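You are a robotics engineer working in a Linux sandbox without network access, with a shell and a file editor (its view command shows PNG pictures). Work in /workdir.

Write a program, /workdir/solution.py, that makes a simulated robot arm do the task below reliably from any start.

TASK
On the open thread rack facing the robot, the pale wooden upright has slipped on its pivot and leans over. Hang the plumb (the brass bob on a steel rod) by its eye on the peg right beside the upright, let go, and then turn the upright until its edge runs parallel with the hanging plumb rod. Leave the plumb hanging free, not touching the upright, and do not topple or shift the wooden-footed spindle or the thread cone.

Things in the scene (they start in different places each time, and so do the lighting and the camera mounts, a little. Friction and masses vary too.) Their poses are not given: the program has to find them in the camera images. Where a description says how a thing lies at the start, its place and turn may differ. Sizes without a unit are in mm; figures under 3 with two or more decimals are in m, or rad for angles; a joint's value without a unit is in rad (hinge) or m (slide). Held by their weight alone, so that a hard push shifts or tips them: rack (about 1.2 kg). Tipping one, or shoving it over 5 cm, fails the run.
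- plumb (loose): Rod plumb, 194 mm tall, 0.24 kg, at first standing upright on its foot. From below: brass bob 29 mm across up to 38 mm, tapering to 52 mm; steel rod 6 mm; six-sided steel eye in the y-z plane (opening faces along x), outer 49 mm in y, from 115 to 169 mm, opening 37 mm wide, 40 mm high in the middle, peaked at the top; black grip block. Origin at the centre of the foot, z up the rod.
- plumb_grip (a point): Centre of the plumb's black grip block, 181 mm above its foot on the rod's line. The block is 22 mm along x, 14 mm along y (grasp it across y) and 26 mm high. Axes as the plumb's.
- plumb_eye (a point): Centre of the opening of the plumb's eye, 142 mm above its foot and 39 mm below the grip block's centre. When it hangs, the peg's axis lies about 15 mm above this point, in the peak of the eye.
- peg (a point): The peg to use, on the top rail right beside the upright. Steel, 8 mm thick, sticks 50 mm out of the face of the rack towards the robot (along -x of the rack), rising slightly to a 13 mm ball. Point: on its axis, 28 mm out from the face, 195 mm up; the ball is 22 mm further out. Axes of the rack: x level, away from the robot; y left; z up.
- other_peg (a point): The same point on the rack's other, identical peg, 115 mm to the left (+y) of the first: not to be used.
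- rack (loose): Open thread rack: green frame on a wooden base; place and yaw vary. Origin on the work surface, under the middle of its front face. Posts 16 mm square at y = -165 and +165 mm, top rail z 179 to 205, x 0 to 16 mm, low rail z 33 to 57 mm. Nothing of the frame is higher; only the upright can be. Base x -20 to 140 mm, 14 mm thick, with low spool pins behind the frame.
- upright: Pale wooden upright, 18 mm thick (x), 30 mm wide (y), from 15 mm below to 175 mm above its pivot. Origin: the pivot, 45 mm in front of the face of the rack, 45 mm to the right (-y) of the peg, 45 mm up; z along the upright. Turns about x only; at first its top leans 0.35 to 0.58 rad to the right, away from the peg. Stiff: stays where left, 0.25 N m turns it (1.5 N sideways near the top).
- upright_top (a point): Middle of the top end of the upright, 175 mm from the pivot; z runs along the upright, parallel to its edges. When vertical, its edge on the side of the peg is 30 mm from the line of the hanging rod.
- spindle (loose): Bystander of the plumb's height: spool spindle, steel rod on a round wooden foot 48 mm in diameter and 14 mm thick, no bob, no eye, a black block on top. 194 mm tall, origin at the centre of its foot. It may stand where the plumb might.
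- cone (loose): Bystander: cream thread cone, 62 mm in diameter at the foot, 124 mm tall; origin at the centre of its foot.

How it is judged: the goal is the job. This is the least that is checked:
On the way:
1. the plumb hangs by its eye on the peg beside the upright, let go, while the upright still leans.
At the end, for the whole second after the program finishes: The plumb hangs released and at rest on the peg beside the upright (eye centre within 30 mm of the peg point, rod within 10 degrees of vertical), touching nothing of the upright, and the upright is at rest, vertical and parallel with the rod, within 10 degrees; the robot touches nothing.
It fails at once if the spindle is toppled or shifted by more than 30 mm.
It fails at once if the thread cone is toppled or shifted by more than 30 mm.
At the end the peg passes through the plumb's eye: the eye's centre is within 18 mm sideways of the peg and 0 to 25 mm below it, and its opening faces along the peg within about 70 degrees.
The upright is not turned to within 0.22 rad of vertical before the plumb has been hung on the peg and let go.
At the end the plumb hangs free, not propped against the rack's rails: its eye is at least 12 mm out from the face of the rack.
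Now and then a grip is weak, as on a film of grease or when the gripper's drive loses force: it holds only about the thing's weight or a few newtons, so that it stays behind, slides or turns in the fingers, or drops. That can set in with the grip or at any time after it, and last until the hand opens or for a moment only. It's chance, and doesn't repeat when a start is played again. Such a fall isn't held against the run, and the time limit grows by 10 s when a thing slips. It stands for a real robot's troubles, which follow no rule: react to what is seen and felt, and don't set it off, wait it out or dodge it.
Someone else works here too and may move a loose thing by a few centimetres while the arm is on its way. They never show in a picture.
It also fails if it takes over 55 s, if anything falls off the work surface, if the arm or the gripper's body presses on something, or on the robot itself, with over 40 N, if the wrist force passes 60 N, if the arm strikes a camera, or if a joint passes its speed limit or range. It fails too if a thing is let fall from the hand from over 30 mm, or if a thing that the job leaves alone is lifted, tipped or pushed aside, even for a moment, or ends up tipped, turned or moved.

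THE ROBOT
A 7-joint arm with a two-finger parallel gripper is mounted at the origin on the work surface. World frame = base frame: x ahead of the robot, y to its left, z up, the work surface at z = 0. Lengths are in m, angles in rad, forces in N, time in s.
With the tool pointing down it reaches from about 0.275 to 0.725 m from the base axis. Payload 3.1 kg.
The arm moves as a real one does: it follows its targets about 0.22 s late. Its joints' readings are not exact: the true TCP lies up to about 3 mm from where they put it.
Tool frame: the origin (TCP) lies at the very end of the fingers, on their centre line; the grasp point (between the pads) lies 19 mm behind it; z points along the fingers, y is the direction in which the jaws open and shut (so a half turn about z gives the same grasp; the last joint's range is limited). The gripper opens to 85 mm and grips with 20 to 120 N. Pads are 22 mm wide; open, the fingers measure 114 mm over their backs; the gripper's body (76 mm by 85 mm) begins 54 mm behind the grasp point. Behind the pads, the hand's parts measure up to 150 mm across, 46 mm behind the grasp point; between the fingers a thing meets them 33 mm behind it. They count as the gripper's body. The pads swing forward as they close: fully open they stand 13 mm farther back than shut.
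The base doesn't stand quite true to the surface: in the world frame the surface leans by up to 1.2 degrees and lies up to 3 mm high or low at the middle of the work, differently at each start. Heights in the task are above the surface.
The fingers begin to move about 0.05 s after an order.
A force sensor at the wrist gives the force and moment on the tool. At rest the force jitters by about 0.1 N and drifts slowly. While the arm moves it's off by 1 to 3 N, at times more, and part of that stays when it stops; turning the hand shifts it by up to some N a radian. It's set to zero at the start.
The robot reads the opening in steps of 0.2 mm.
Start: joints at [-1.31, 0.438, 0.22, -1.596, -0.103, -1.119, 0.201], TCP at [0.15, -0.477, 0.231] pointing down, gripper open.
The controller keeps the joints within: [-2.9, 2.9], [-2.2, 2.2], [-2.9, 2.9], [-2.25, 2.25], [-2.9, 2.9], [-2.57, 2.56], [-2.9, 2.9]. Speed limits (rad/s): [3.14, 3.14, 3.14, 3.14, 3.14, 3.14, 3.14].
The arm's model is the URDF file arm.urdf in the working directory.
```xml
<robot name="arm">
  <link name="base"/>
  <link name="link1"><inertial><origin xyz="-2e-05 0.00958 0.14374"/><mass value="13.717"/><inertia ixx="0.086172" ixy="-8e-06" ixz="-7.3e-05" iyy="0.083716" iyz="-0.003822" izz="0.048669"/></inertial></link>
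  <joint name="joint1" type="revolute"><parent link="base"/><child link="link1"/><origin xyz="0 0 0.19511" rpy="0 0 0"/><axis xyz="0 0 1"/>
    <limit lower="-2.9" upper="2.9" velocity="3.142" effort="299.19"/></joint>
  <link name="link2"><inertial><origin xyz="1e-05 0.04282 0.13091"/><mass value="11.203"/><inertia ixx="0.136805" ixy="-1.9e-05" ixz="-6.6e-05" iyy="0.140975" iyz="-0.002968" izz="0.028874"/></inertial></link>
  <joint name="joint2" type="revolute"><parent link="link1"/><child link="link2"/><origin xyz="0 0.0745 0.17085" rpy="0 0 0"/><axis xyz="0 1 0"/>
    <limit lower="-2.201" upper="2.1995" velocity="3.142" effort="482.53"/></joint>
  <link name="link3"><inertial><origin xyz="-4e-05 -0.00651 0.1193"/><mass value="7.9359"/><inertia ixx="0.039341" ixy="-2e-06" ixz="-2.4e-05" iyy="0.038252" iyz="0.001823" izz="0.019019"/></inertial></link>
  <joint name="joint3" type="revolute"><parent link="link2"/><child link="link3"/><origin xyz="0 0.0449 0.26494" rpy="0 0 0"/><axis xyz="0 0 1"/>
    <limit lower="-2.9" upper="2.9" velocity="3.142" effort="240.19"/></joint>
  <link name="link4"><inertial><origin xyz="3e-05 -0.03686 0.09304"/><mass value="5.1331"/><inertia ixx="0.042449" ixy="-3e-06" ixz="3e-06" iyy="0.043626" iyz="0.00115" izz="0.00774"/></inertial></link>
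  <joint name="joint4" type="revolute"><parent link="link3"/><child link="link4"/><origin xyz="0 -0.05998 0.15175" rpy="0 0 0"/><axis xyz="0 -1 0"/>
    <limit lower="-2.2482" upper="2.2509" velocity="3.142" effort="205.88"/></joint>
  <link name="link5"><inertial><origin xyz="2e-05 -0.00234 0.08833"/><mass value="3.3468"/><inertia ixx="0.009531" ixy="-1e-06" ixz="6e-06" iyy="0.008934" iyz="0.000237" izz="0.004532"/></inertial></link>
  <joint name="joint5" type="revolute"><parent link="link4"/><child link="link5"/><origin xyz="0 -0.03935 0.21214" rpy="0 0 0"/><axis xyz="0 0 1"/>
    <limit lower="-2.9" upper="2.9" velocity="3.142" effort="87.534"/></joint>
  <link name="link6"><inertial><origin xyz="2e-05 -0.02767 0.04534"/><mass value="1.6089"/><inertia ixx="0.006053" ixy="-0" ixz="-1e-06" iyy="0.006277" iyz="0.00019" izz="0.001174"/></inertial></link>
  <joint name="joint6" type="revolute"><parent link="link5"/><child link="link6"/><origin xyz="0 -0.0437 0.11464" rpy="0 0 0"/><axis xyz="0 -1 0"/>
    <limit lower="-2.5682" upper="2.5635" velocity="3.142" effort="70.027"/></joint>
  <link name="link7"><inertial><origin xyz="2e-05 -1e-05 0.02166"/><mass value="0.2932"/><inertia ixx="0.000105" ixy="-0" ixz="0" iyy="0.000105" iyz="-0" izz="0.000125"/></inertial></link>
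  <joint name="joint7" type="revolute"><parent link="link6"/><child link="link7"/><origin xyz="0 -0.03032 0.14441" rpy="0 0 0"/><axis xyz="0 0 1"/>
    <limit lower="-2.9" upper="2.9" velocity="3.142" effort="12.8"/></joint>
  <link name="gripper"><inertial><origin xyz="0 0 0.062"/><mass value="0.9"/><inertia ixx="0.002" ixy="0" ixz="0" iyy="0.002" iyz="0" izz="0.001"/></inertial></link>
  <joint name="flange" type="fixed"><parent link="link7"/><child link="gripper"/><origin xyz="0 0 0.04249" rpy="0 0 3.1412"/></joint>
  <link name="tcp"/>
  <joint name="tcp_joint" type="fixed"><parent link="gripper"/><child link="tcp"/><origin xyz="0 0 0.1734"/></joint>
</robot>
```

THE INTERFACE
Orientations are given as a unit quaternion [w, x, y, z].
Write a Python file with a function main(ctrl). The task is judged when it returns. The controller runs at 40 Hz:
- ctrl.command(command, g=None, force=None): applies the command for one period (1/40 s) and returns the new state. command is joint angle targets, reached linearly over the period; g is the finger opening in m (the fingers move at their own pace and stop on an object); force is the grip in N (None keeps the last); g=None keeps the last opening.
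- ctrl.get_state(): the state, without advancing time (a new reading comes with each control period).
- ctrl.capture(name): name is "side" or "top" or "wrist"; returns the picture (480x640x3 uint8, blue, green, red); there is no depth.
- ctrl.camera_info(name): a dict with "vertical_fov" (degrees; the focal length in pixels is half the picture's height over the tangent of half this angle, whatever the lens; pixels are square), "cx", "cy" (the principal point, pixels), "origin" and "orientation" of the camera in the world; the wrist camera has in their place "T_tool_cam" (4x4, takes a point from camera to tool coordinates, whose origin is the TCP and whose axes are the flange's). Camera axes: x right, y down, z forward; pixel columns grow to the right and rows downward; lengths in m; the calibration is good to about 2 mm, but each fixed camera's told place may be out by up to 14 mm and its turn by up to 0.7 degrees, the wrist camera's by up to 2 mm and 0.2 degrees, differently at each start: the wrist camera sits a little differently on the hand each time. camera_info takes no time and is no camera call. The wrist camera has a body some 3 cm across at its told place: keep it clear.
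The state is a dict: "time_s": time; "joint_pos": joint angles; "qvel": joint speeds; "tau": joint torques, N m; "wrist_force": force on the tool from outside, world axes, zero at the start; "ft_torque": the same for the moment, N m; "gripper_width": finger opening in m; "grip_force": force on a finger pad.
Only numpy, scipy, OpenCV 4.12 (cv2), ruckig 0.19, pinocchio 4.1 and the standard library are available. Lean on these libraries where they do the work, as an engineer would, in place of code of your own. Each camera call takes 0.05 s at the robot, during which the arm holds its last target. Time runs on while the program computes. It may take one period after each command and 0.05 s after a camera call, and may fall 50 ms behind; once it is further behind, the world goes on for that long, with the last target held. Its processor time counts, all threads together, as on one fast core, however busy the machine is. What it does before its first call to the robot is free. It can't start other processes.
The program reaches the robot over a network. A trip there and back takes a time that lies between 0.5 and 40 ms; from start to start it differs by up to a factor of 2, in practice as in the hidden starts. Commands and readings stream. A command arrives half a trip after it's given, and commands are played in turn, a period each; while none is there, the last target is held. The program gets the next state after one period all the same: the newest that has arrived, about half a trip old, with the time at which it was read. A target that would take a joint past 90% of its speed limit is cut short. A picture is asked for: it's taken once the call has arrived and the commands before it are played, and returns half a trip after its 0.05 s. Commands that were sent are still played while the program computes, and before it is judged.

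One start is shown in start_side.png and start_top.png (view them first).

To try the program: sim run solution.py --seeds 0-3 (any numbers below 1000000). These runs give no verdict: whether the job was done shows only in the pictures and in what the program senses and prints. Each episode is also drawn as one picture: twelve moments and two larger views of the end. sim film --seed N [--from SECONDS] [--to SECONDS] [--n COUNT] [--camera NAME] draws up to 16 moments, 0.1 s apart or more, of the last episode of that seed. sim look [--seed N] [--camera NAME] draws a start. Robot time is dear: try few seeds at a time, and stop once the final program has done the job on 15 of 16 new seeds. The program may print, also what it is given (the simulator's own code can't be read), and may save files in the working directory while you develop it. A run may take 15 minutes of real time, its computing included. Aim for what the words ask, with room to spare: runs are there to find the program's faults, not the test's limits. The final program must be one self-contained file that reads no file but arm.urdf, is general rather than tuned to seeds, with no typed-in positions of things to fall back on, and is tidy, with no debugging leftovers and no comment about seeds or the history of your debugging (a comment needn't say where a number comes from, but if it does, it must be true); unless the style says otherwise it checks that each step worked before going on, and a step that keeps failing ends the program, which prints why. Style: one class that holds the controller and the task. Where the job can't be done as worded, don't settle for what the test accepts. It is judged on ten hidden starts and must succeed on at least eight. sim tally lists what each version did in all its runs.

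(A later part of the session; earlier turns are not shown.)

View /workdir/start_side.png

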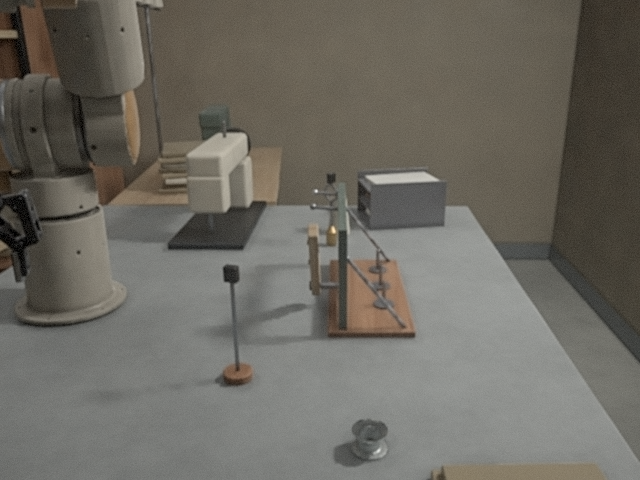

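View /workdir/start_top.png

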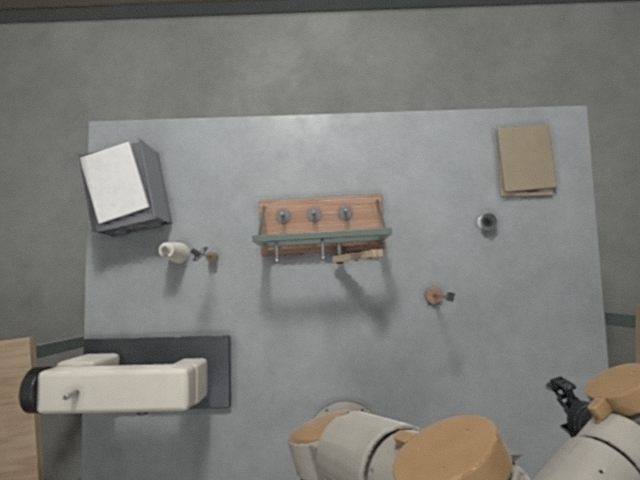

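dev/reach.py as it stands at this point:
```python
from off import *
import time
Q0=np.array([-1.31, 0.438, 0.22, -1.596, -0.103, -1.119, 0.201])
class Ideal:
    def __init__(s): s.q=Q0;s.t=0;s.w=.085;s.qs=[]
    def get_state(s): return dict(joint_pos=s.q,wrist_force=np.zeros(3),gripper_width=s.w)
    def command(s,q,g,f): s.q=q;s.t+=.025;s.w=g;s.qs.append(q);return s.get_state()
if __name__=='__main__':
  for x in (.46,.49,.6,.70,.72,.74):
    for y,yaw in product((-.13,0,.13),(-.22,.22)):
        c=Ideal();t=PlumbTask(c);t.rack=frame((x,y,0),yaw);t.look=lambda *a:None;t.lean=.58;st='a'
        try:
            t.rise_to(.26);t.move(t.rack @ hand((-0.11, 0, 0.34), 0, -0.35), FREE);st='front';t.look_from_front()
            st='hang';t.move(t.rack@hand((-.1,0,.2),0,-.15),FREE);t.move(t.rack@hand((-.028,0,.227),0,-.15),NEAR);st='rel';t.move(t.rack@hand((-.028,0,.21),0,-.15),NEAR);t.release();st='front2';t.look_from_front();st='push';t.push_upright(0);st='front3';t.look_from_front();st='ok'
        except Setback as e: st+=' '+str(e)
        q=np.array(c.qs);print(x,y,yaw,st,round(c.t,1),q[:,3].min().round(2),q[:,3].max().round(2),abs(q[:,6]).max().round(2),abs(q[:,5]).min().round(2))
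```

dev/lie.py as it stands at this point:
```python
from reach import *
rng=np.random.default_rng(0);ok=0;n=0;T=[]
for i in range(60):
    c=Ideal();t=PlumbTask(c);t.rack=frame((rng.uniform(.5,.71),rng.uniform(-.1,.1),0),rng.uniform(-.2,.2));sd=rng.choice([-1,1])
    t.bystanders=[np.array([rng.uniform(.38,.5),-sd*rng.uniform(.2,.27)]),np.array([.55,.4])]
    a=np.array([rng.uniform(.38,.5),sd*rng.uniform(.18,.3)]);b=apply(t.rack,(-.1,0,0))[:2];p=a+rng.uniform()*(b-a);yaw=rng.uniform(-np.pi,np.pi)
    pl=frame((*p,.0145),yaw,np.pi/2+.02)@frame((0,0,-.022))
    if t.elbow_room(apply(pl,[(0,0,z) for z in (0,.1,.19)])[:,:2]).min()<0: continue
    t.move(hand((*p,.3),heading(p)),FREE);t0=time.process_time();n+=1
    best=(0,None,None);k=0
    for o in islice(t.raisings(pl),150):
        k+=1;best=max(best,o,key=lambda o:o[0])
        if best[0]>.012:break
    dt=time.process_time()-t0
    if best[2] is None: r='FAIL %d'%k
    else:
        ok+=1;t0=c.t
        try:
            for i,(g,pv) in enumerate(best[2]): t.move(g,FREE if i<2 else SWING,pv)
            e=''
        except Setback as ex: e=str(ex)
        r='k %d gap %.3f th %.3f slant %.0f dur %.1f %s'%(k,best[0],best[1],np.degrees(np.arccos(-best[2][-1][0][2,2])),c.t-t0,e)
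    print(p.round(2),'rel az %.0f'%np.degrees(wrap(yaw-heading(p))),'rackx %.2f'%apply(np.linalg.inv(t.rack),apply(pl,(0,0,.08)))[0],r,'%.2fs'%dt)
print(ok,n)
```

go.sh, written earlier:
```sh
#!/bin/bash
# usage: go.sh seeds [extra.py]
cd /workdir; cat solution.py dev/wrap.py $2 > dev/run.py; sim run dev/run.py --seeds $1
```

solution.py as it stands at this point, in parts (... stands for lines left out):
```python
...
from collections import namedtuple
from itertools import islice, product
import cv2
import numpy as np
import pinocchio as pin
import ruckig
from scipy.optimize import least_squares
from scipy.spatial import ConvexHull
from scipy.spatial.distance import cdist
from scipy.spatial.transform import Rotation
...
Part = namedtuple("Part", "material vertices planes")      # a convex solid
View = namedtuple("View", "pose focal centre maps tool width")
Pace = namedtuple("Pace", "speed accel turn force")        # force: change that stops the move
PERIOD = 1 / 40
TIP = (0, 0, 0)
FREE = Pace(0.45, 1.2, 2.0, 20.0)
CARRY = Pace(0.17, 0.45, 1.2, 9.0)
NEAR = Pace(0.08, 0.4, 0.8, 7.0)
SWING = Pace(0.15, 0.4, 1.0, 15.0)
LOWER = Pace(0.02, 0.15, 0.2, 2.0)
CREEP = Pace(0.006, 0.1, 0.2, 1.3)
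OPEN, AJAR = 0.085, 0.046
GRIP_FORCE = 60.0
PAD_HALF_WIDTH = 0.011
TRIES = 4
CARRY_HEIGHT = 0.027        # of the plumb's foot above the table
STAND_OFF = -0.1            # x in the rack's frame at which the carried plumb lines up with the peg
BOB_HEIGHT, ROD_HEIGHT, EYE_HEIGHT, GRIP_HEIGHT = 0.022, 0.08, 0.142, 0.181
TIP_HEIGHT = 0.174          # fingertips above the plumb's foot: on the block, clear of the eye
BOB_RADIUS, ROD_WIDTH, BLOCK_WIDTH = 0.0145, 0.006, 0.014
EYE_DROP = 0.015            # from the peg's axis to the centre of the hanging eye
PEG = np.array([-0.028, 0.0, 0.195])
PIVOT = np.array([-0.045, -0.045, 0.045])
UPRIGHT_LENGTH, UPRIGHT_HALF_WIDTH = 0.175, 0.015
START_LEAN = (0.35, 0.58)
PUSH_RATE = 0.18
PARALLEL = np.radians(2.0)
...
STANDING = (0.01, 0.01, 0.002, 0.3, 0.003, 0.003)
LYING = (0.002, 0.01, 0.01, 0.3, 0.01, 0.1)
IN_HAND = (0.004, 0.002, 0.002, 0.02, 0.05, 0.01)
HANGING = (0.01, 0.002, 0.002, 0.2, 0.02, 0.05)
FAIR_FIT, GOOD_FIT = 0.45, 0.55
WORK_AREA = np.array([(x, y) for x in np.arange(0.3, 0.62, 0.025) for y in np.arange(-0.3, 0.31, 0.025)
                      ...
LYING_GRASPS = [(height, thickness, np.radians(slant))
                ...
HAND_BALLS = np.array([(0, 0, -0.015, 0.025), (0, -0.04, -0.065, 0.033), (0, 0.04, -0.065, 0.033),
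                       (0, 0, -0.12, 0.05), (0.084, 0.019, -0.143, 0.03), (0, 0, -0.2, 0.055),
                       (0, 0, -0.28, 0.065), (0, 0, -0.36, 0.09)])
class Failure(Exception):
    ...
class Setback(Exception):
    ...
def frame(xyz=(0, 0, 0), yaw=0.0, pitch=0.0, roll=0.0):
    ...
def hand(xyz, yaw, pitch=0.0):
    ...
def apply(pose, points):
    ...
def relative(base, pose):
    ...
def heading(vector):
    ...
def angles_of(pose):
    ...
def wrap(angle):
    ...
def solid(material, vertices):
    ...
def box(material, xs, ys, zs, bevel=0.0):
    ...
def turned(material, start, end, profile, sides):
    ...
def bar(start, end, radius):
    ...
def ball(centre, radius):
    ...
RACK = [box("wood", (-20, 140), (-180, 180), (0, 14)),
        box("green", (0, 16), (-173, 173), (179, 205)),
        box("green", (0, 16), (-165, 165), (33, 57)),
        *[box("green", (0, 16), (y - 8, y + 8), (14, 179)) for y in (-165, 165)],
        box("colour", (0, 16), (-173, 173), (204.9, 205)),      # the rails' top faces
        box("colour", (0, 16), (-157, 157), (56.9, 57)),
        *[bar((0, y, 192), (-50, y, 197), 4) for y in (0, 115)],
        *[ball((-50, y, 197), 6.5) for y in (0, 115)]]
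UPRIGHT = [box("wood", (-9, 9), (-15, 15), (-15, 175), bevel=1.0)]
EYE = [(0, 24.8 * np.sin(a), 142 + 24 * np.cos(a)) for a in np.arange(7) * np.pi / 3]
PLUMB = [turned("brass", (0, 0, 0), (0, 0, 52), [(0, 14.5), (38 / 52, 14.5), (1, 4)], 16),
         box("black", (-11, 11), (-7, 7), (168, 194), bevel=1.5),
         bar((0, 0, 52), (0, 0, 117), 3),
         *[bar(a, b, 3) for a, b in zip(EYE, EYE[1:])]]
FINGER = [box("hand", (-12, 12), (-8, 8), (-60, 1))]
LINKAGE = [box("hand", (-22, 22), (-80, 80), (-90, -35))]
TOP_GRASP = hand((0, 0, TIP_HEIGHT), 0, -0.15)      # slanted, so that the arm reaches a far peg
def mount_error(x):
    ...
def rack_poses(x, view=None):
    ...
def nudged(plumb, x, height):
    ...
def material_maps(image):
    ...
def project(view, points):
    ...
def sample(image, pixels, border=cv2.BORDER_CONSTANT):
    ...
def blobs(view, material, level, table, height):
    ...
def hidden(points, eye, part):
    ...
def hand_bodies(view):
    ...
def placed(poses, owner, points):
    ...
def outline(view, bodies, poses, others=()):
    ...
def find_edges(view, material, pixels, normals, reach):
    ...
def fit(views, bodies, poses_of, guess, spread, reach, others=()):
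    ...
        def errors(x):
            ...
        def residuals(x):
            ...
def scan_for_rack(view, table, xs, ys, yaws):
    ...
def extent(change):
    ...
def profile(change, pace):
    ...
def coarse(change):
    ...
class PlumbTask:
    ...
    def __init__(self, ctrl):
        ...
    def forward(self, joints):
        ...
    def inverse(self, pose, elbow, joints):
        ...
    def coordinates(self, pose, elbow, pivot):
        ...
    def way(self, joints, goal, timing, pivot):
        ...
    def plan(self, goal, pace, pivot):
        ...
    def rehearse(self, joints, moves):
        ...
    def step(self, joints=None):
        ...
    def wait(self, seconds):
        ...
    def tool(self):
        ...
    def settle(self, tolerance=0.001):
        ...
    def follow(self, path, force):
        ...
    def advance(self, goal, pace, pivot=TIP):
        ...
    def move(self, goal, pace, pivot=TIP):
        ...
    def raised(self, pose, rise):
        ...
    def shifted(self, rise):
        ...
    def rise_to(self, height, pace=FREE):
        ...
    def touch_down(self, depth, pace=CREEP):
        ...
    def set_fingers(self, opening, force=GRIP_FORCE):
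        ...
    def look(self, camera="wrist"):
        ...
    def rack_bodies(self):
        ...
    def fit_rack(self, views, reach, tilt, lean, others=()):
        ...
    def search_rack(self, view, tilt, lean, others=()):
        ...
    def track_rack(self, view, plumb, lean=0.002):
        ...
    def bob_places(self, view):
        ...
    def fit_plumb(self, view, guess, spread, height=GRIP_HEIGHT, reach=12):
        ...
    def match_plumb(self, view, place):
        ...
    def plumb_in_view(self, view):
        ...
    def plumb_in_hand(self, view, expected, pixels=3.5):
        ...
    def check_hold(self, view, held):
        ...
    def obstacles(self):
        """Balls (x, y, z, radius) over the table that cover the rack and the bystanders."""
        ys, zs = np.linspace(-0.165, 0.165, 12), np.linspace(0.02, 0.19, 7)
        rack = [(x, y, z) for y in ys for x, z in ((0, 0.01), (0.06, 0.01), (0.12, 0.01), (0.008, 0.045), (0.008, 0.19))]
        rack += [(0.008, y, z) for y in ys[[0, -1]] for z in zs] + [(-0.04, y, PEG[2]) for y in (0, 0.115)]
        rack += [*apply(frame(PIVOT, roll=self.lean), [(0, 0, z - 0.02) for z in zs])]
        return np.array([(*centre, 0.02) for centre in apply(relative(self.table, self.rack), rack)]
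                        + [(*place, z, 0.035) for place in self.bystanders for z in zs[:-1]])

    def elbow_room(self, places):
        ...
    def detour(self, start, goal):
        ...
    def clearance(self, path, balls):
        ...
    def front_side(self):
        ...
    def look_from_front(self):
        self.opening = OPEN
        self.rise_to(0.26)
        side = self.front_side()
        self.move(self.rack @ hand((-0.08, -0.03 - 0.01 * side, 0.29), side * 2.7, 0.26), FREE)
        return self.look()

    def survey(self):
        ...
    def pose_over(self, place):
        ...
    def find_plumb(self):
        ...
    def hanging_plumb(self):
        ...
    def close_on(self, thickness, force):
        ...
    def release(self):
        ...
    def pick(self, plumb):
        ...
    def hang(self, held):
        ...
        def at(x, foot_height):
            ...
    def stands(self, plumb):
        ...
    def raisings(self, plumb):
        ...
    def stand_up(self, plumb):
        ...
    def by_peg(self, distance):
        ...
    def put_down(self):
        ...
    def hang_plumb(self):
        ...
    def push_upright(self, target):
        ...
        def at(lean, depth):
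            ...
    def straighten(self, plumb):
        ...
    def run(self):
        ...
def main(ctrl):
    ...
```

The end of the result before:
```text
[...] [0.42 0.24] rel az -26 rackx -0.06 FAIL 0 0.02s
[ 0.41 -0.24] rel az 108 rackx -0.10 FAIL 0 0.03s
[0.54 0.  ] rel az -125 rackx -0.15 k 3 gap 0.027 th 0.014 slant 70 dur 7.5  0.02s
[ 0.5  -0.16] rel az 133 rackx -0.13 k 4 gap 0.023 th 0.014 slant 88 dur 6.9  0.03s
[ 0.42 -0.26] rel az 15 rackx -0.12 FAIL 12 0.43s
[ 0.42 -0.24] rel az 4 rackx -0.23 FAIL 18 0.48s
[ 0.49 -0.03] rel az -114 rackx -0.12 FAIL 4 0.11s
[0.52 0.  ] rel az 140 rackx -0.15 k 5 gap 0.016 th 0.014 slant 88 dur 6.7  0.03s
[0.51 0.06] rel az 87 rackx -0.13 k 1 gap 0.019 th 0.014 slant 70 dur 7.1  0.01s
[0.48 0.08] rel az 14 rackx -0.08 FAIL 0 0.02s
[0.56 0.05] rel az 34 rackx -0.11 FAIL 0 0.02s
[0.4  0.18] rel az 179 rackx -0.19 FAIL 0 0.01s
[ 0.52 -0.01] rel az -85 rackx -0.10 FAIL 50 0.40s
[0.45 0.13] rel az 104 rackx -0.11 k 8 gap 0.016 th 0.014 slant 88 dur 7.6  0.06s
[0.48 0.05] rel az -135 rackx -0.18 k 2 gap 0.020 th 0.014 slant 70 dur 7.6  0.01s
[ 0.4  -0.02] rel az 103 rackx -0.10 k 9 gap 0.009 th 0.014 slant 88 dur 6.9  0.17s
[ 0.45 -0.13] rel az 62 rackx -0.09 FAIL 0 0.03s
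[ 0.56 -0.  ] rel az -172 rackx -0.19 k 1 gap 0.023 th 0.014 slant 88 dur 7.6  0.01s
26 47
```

```bash
cd /workdir; python3 - <<'E'
s=open('solution.py').read()
def rep(a,b,n=1):
    global s
    assert s.count(a)>=1,a
    s=s.replace(a,b)
rep('''        self.move(self.rack @ hand((-0.08, -0.03 - 0.01 * side, 0.29), side * 2.7, 0.26), FREE)
''','''        goal = self.rack @ hand((-0.08, -0.03 - 0.01 * side, 0.29), side * 2.7, 0.26)
        if self.rehearse(self.joints, [(goal, TIP)]) is None:       # too far out to turn the hand
            self.move(frame(-0.07 * self.rack[:3, 0]) @ self.forward(self.joints), FREE)
        self.move(goal, FREE)
''')
rep("[(*centre, 0.02) for centre in","[(*centre, 0.014) for centre in")
open('solution.py','w').write(s)
E
cd dev; python3 reach.py | grep -v " ok "; python3 lie.py | tail -1; ./go.sh 3-7
```

```text
26 51
seed 3: ran (33.83 s, 1.49 s of it while the program computed)
  peaks (forces smoothed over 0.04 s; joint_speed as a share of its limit): {'wrist_N': 3.91, 'joint_speed': 0.65}; upsets: ['plumb was moved 25 mm at 7.4 s']
  printed:
      t0.1 #1 rack  0.6735 -0.1067 0.0002 0.0202 -0.0011 0.0001 0.4606 gr0.72 wo0.84 0.03s
      t3.2 #2 rack  0.6684 -0.0929 -0.0017 0.0297 -0.0111 0.0059 0.4258 gr0.81 wo0.84 st0.54 0.09s
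      t5.8 #3 rack  0.6722 -0.0965 -0.0059 0.0319 -0.0127 0.0128 0.4180 0.0011 -0.0024 0.0006 -0.0006 gr0.77 wo0.74 st0.36 0.17s
      t8.2 #4 plumb -0.0021 0.0017 0.0000 -0.0605 0.0001 0.0000 br0.25 bl0.24 st0.26 0.03s
      t8.2 #4 plumb 0.0027 0.0018 0.0001 -0.0724 0.0000 -0.0000 bl0.14 st0.43 0.02s
      t8.2 #4 plumb -0.0001 0.0049 0.0061 0.0011 -0.0000 -0.0041 br0.50 st0.10 0.02s
      t8.2 #4 plumb -0.0001 0.0041 0.0063 -0.0083 0.0001 0.0389 br0.50 st0.33 0.02s
      t8.2 #4 plumb 0.0014 -0.0006 -0.0004 -0.1542 0.0002 -0.0005 br0.82 bl0.96 st0.86 0.02s
      t8.2 #4 plumb 0.0015 -0.0002 -0.0004 0.1009 0.0002 -0.0005 br0.86 bl0.96 st0.84 0.03s
      t9.9 #5 plumb 0.0010 -0.0006 0.0003 0.0138 -0.0005 0.0002 br0.84 bl0.63 st0.65 0.03s
      t11.7 #6 plumb -0.0002 -0.0001 -0.0000 -0.0017 -0.0073 -0.0015 br0.64 bl1.00 st0.76 0.02s
      t12.7 #7 plumb -0.0001 0.0000 -0.0001 -0.0008 -0.0040 -0.0004 br0.62 bl1.00 st0.84 0.02s
      t14.9 #8 plumb -0.0002 -0.0001 -0.0000 -0.0003 -0.0022 0.0002 br0.66 bl1.00 st0.80 0.04s
      t14.9 #8 rack  0.6718 -0.0938 -0.0028 0.0280 -0.0158 0.0124 0.4178 gr0.73 wo0.91 st0.74 0.15s
      t16.1 #9 plumb 0.0002 0.0001 -0.0000 0.0004 0.0043 0.0014 br0.50 bl1.00 st0.83 0.02s
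      t16.1 #9 rack  0.6723 -0.0944 0.0004 0.0295 -0.0202 0.0113 0.4174 gr0.86 wo0.78 st0.79 0.07s
      t17.4 #10 plumb 0.0000 -0.0001 0.0001 0.0003 -0.0019 0.0007 br0.89 bl1.00 st0.80 0.02s
      t24.6 #11 rack  0.6711 -0.0948 -0.0034 0.0311 -0.0209 0.0118 0.4146 gr0.86 wo0.61 st0.37 0.11s
      t24.6 #11 plumb 0.0012 0.0013 0.0002 -0.0343 -0.0046 0.0027 br0.70 bl0.53 st0.71 0.04s
    The upright leans 23.6 degrees from the rod.
      t32.3 #12 rack  0.6716 -0.0950 -0.0040 0.0332 -0.0199 0.0121 -0.0045 gr0.82 wo0.86 st0.32 0.08s
      t32.3 #12 plumb 0.0006 0.0017 0.0006 -0.0422 -0.0038 0.0049 br0.67 bl0.66 st0.73 0.03s
    The upright leans -0.5 degrees from the rod.
    Done: the plumb hangs on the peg and the upright is parallel with it.
    end 32.4417
    /workdir/data/run_18993921.pkl
seed 4: ran (35.4 s, 1.17 s of it while the program computed)
  peaks (forces smoothed over 0.04 s; joint_speed as a share of its limit): {'wrist_N': 4.81, 'joint_speed': 0.66}
  printed:
      t0.1 #1 rack  0.7020 -0.0322 -0.0005 -0.1314 0.0017 -0.0000 0.3942 gr0.82 wo0.88 st0.08 0.03s
      t3.4 #2 rack  0.7099 -0.0327 -0.0016 -0.1207 0.0162 -0.0062 0.4875 gr0.92 wo0.88 st0.82 0.08s
      t6.2 #3 rack  0.7107 -0.0337 -0.0023 -0.1202 0.0137 -0.0048 0.4907 0.0013 0.0004 -0.0005 0.0017 gr0.89 wo0.83 st0.74 0.15s
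      t8.9 #4 plumb -0.0007 0.0006 -0.0004 0.1681 -0.0003 -0.0005 br0.65 bl0.63 st0.72 0.02s
      t8.9 #4 plumb -0.0006 0.0007 -0.0004 -0.0391 -0.0002 -0.0005 br0.63 bl0.63 st0.67 0.02s
      t10.7 #5 plumb -0.0003 -0.0011 -0.0010 0.0472 -0.0001 0.0008 br0.67 bl0.56 st0.68 0.02s
      t12.3 #6 plumb -0.0007 -0.0001 -0.0003 0.0007 -0.0047 0.0002 br0.62 bl0.88 st0.76 0.02s
      t13.4 #7 plumb -0.0001 0.0001 -0.0003 0.0012 0.0003 -0.0009 br0.64 bl0.88 st0.79 0.02s
      t16.4 #8 plumb -0.0001 0.0000 -0.0003 0.0005 -0.0013 -0.0006 br0.57 bl0.88 st0.87 0.02s
      t16.4 #8 rack  0.7096 -0.0335 -0.0044 -0.1159 0.0153 -0.0048 0.4908 gr0.57 wo0.93 st0.95 0.06s
      t17.7 #9 plumb 0.0001 0.0001 -0.0001 0.0007 0.0064 0.0033 br0.45 bl0.88 st0.86 0.02s
      t17.7 #9 rack  0.7106 -0.0334 -0.0015 -0.1209 0.0147 -0.0041 0.4906 gr0.74 wo0.95 st0.61 0.08s
      t19.1 #10 plumb -0.0001 -0.0000 0.0000 0.0017 -0.0051 -0.0009 br1.00 bl0.88 st0.81 0.02s
      t25.5 #11 rack  0.7110 -0.0338 -0.0030 -0.1179 0.0142 -0.0042 0.4921 gr0.78 wo0.78 st0.56 0.07s
      t25.5 #11 plumb 0.0023 0.0002 -0.0006 -0.0329 -0.0059 -0.0025 br0.88 bl0.73 st0.26 0.03s
    The upright leans 28.4 degrees from the rod.
      t33.9 #12 rack  0.7112 -0.0333 -0.0031 -0.1182 0.0137 -0.0046 0.0074 gr0.76 wo0.73 st0.54 0.07s
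      t33.9 #12 plumb 0.0023 0.0002 -0.0005 -0.0216 -0.0056 -0.0026 br0.89 bl0.73 st0.37 0.03s
    The upright leans 0.6 degrees from the rod.
    Done: the plumb hangs on the peg and the upright is parallel with it.
    end 34.0
    /workdir/data/run_18995652.pkl
seed 5: ran (42.7 s, 1.62 s of it while the program computed)
  peaks (forces smoothed over 0.04 s; joint_speed as a share of its limit): {'wrist_N': 5.03, 'joint_speed': 0.71}
  printed:
      t0.2 #1 rack  0.6899 0.1179 -0.0002 -0.0806 0.0002 0.0001 0.4098 gr0.80 wo0.83 st0.08 0.03s
      t3.6 #2 rack  0.6898 0.1204 -0.0030 -0.0645 0.0084 0.0127 0.3709 gr0.86 wo0.84 st0.68 0.08s
      t6.4 #3 rack  0.6896 0.1210 -0.0030 -0.0636 0.0066 0.0158 0.3698 0.0001 0.0010 -0.0011 0.0015 gr0.83 wo0.75 st0.61 0.17s
      t8.9 #4 plumb -0.0071 0.0056 0.0002 -0.0012 0.0000 -0.0000 br0.60 0.02s
      t8.9 #4 plumb -0.0053 0.0074 0.0002 -0.0087 0.0000 0.0000 br0.56 0.02s
      t8.9 #4 plumb -0.0001 -0.0058 0.0052 0.0187 0.0000 0.0019 br0.29 0.02s
      t8.9 #4 plumb -0.0001 -0.0053 0.0028 0.0217 -0.0000 0.0091 br0.21 st0.25 0.02s
      t8.9 #4 plumb 0.0005 -0.0006 -0.0002 -0.2017 0.0001 0.0000 br0.85 bl0.85 st0.67 0.02s
      t8.9 #4 plumb 0.0006 -0.0005 -0.0002 0.0514 0.0001 0.0000 br0.85 bl0.85 st0.70 0.02s
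      t10.5 #5 plumb -0.0010 -0.0007 -0.0008 -0.0202 0.0003 -0.0001 br0.83 bl0.68 st0.71 0.02s
      t12.3 #6 plumb -0.0002 0.0006 -0.0000 0.0004 -0.0031 -0.0005 br0.66 bl0.88 st0.77 0.04s
    Setback: the hand met something on its way.
      t16.8 #7 plumb 0.0008 0.0011 -0.0000 -0.0030 -0.0000 0.0000 br0.12 0.02s
      t16.8 #7 plumb 0.0011 0.0009 0.0000 0.0019 -0.0000 0.0000 br0.12 0.02s
      t16.8 #7 plumb -0.0001 -0.0047 0.0011 -0.0313 0.0001 -0.0126 st0.31 0.03s
      t16.8 #7 plumb -0.0002 -0.0065 -0.0000 0.0196 -0.0000 0.0007 br0.06 0.02s
      t16.8 #7 plumb 0.0006 -0.0007 -0.0002 -0.2105 0.0002 0.0000 br0.70 bl0.85 st0.75 0.02s
      t16.8 #7 plumb 0.0008 -0.0005 -0.0002 0.0426 0.0002 0.0000 br0.65 bl0.85 st0.73 0.02s
      t18.4 #8 plumb -0.0010 -0.0005 -0.0007 -0.0241 0.0004 -0.0001 br0.83 bl0.60 st0.71 0.03s
      t20.5 #9 plumb -0.0007 0.0004 -0.0001 -0.0013 -0.0041 -0.0003 br0.66 bl0.88 st0.76 0.03s
      t21.6 #10 plumb -0.0002 0.0001 -0.0002 -0.0006 -0.0053 -0.0008 br0.66 bl0.75 st0.81 0.03s
      t24.4 #11 plumb -0.0000 0.0001 -0.0003 -0.0011 0.0018 0.0000 br0.66 bl0.88 st0.82 0.03s
      t24.4 #11 rack  0.6894 0.1212 -0.0027 -0.0612 0.0098 0.0164 0.3704 gr0.75 wo0.69 st0.93 0.09s
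      t25.6 #12 plumb 0.0001 -0.0000 -0.0002 0.0001 0.0060 0.0030 br0.45 bl0.75 st0.86 0.04s
      t25.6 #12 rack  0.6905 0.1214 -0.0023 -0.0619 0.0053 0.0170 0.3706 gr0.82 wo0.80 st0.53 0.10s
      t27.0 #13 plumb -0.0001 -0.0001 -0.0000 -0.0006 -0.0061 -0.0008 br0.89 bl0.62 st0.89 0.03s
      t33.4 #14 rack  0.6897 0.1206 -0.0027 -0.0621 0.0047 0.0171 0.3789 gr0.81 wo0.67 st0.69 0.08s
      t33.4 #14 plumb 0.0017 -0.0006 -0.0003 -0.0745 -0.0056 -0.0032 br0.81 bl0.67 st0.36 0.03s
    The upright leans 21.9 degrees from the rod.
      t41.2 #15 rack  0.6895 0.1209 -0.0025 -0.0616 0.0042 0.0169 -0.0048 gr0.88 wo0.65 st0.65 0.14s
      t41.2 #15 plumb 0.0019 -0.0006 -0.0004 -0.0582 -0.0050 -0.0041 br0.74 bl0.67 st0.47 0.06s
    The upright leans -0.0 degrees from the rod.
    Done: the plumb hangs on the peg and the upright is parallel with it.
    end 41.2833
    /workdir/data/run_19003824.pkl
seed 6: ran (35.23 s, 1.23 s of it while the program computed)
  peaks (forces smoothed over 0.04 s; joint_speed as a share of its limit): {'wrist_N': 4.23, 'joint_speed': 0.64}
  printed:
      t0.1 #1 rack  0.6738 -0.1060 0.0002 -0.0301 0.0003 0.0000 0.4725 gr0.81 wo0.82 0.03s
      t3.2 #2 rack  0.6708 -0.1000 0.0001 -0.0323 0.0183 0.0006 0.4514 gr0.88 wo0.87 st0.71 0.08s
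      t5.9 #3 rack  0.6723 -0.1002 -0.0005 -0.0319 0.0153 0.0026 0.4562 0.0006 0.0001 0.0001 0.0025 gr0.89 wo0.80 st0.65 0.16s
      t8.8 #4 plumb 0.0013 -0.0005 -0.0004 0.2204 0.0001 0.0005 br0.62 bl0.74 st0.72 0.02s
      t8.8 #4 plumb 0.0011 -0.0008 -0.0004 -0.0231 0.0000 0.0004 br0.67 bl0.78 st0.67 0.02s
      t10.0 #5 plumb -0.0007 -0.0009 -0.0009 -0.0176 -0.0000 0.0007 br0.71 bl0.68 st0.73 0.02s
      t11.6 #6 plumb -0.0006 -0.0003 -0.0003 0.0002 -0.0041 0.0012 br0.59 bl0.88 st0.78 0.04s
      t12.7 #7 plumb -0.0001 -0.0000 -0.0003 -0.0005 0.0003 0.0001 br0.62 bl0.88 st0.88 0.04s
      t16.2 #8 plumb -0.0002 0.0003 -0.0004 0.0017 -0.0030 -0.0019 br0.62 bl0.88 st0.72 0.02s
      t16.2 #8 rack  0.6717 -0.1007 -0.0050 -0.0309 0.0166 0.0021 0.4562 gr0.57 wo0.83 st0.93 0.08s
      t17.4 #9 plumb 0.0000 0.0001 -0.0002 0.0005 0.0043 0.0023 br0.45 bl0.88 st0.81 0.02s
      t17.4 #9 rack  0.6729 -0.1007 -0.0007 -0.0327 0.0148 0.0042 0.4566 gr0.88 wo0.78 st0.56 0.07s
      t18.9 #10 plumb 0.0001 -0.0002 -0.0001 0.0012 -0.0026 0.0003 br1.00 bl0.88 st0.80 0.02s
      t25.6 #11 rack  0.6726 -0.1004 -0.0008 -0.0317 0.0150 0.0040 0.4558 gr0.88 wo0.74 st0.48 0.07s
      t25.6 #11 plumb 0.0028 0.0001 -0.0004 0.0233 -0.0062 0.0034 br0.85 bl0.78 st0.31 0.03s
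    The upright leans 25.9 degrees from the rod.
      t33.7 #12 rack  0.6727 -0.0997 -0.0008 -0.0322 0.0150 0.0038 0.0097 gr0.84 wo0.79 st0.51 0.08s
      t33.7 #12 plumb 0.0027 0.0000 -0.0003 0.0129 -0.0065 0.0052 br0.81 bl0.78 st0.34 0.03s
    The upright leans 0.2 degrees from the rod.
    Done: the plumb hangs on the peg and the upright is parallel with it.
    end 33.8333
    /workdir/data/run_18995156.pkl
seed 7: ran (35.74 s, 1.14 s of it while the program computed)
  peaks (forces smoothed over 0.04 s; joint_speed as a share of its limit): {'wrist_N': 5.36, 'joint_speed': 0.72}
  printed:
      t0.1 #1 rack  0.5936 0.0362 -0.0002 -0.0821 -0.0014 0.0002 0.5469 gr0.91 wo0.84 st0.05 0.03s
      t3.4 #2 rack  0.5905 0.0418 -0.0036 -0.0774 -0.0017 0.0077 0.6142 gr0.83 wo0.88 st0.43 0.09s
      t6.3 #3 rack  0.5916 0.0403 -0.0004 -0.0753 -0.0064 0.0194 0.5804 0.0014 -0.0009 -0.0004 0.0009 gr0.79 wo0.74 st0.66 0.28s
      t9.1 #4 plumb 0.0016 0.0010 -0.0003 0.0793 0.0000 0.0003 br0.70 bl0.70 st0.47 0.03s
      t9.1 #4 plumb 0.0020 0.0003 -0.0004 -0.0763 0.0001 0.0006 br0.74 bl0.96 st0.36 0.03s
      t11.0 #5 plumb -0.0006 -0.0009 -0.0003 0.0963 0.0001 0.0003 br0.77 bl0.58 st0.47 0.04s
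      t12.8 #6 plumb -0.0002 0.0002 -0.0002 -0.0015 0.0053 0.0022 br0.93 bl0.89 st0.65 0.02s
      t13.8 #7 plumb -0.0000 0.0000 -0.0002 0.0004 0.0010 0.0013 br0.97 bl0.88 st0.62 0.02s
      t16.5 #8 plumb -0.0004 -0.0004 -0.0002 0.0005 -0.0102 -0.0032 br0.66 bl0.88 st0.68 0.03s
      t16.5 #8 rack  0.5924 0.0397 0.0020 -0.0778 -0.0074 0.0182 0.5803 gr0.67 wo0.83 st0.71 0.08s
      t17.7 #9 plumb 0.0000 0.0003 -0.0001 0.0009 0.0022 0.0019 br0.65 bl0.88 st0.81 0.03s
      t17.7 #9 rack  0.5925 0.0403 0.0016 -0.0753 -0.0113 0.0187 0.5804 gr0.95 wo0.74 st0.78 0.07s
      t18.9 #10 plumb -0.0002 -0.0002 0.0001 0.0020 -0.0055 -0.0024 br1.00 bl0.88 st0.76 0.02s
      t25.6 #11 rack  0.5914 0.0403 0.0005 -0.0761 -0.0103 0.0192 0.5661 gr0.83 wo0.70 st0.53 0.07s
      t25.6 #11 plumb 0.0014 -0.0003 -0.0006 0.0205 -0.0043 -0.0050 br0.67 bl0.64 st0.57 0.02s
    The upright leans 32.7 degrees from the rod.
      t34.2 #12 rack  0.5912 0.0406 0.0007 -0.0773 -0.0100 0.0191 0.0052 gr0.82 wo0.63 st0.59 0.08s
      t34.2 #12 plumb 0.0011 0.0000 -0.0006 0.0087 -0.0025 -0.0045 br0.63 bl0.62 st0.56 0.03s
    The upright leans 0.6 degrees from the rod.
    Done: the plumb hangs on the peg and the upright is parallel with it.
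    end 34.35
    /workdir/data/run_19021817.pkl
seed 3 drawn, picture: /workdir/pics/film_16_3.png
seed 4 drawn, picture: /workdir/pics/film_16_4.png
seed 5 drawn, picture: /workdir/pics/film_16_5.png
seed 6 drawn, picture: /workdir/pics/film_16_6.png
seed 7 drawn, picture: /workdir/pics/film_16_7.png
5 run
```

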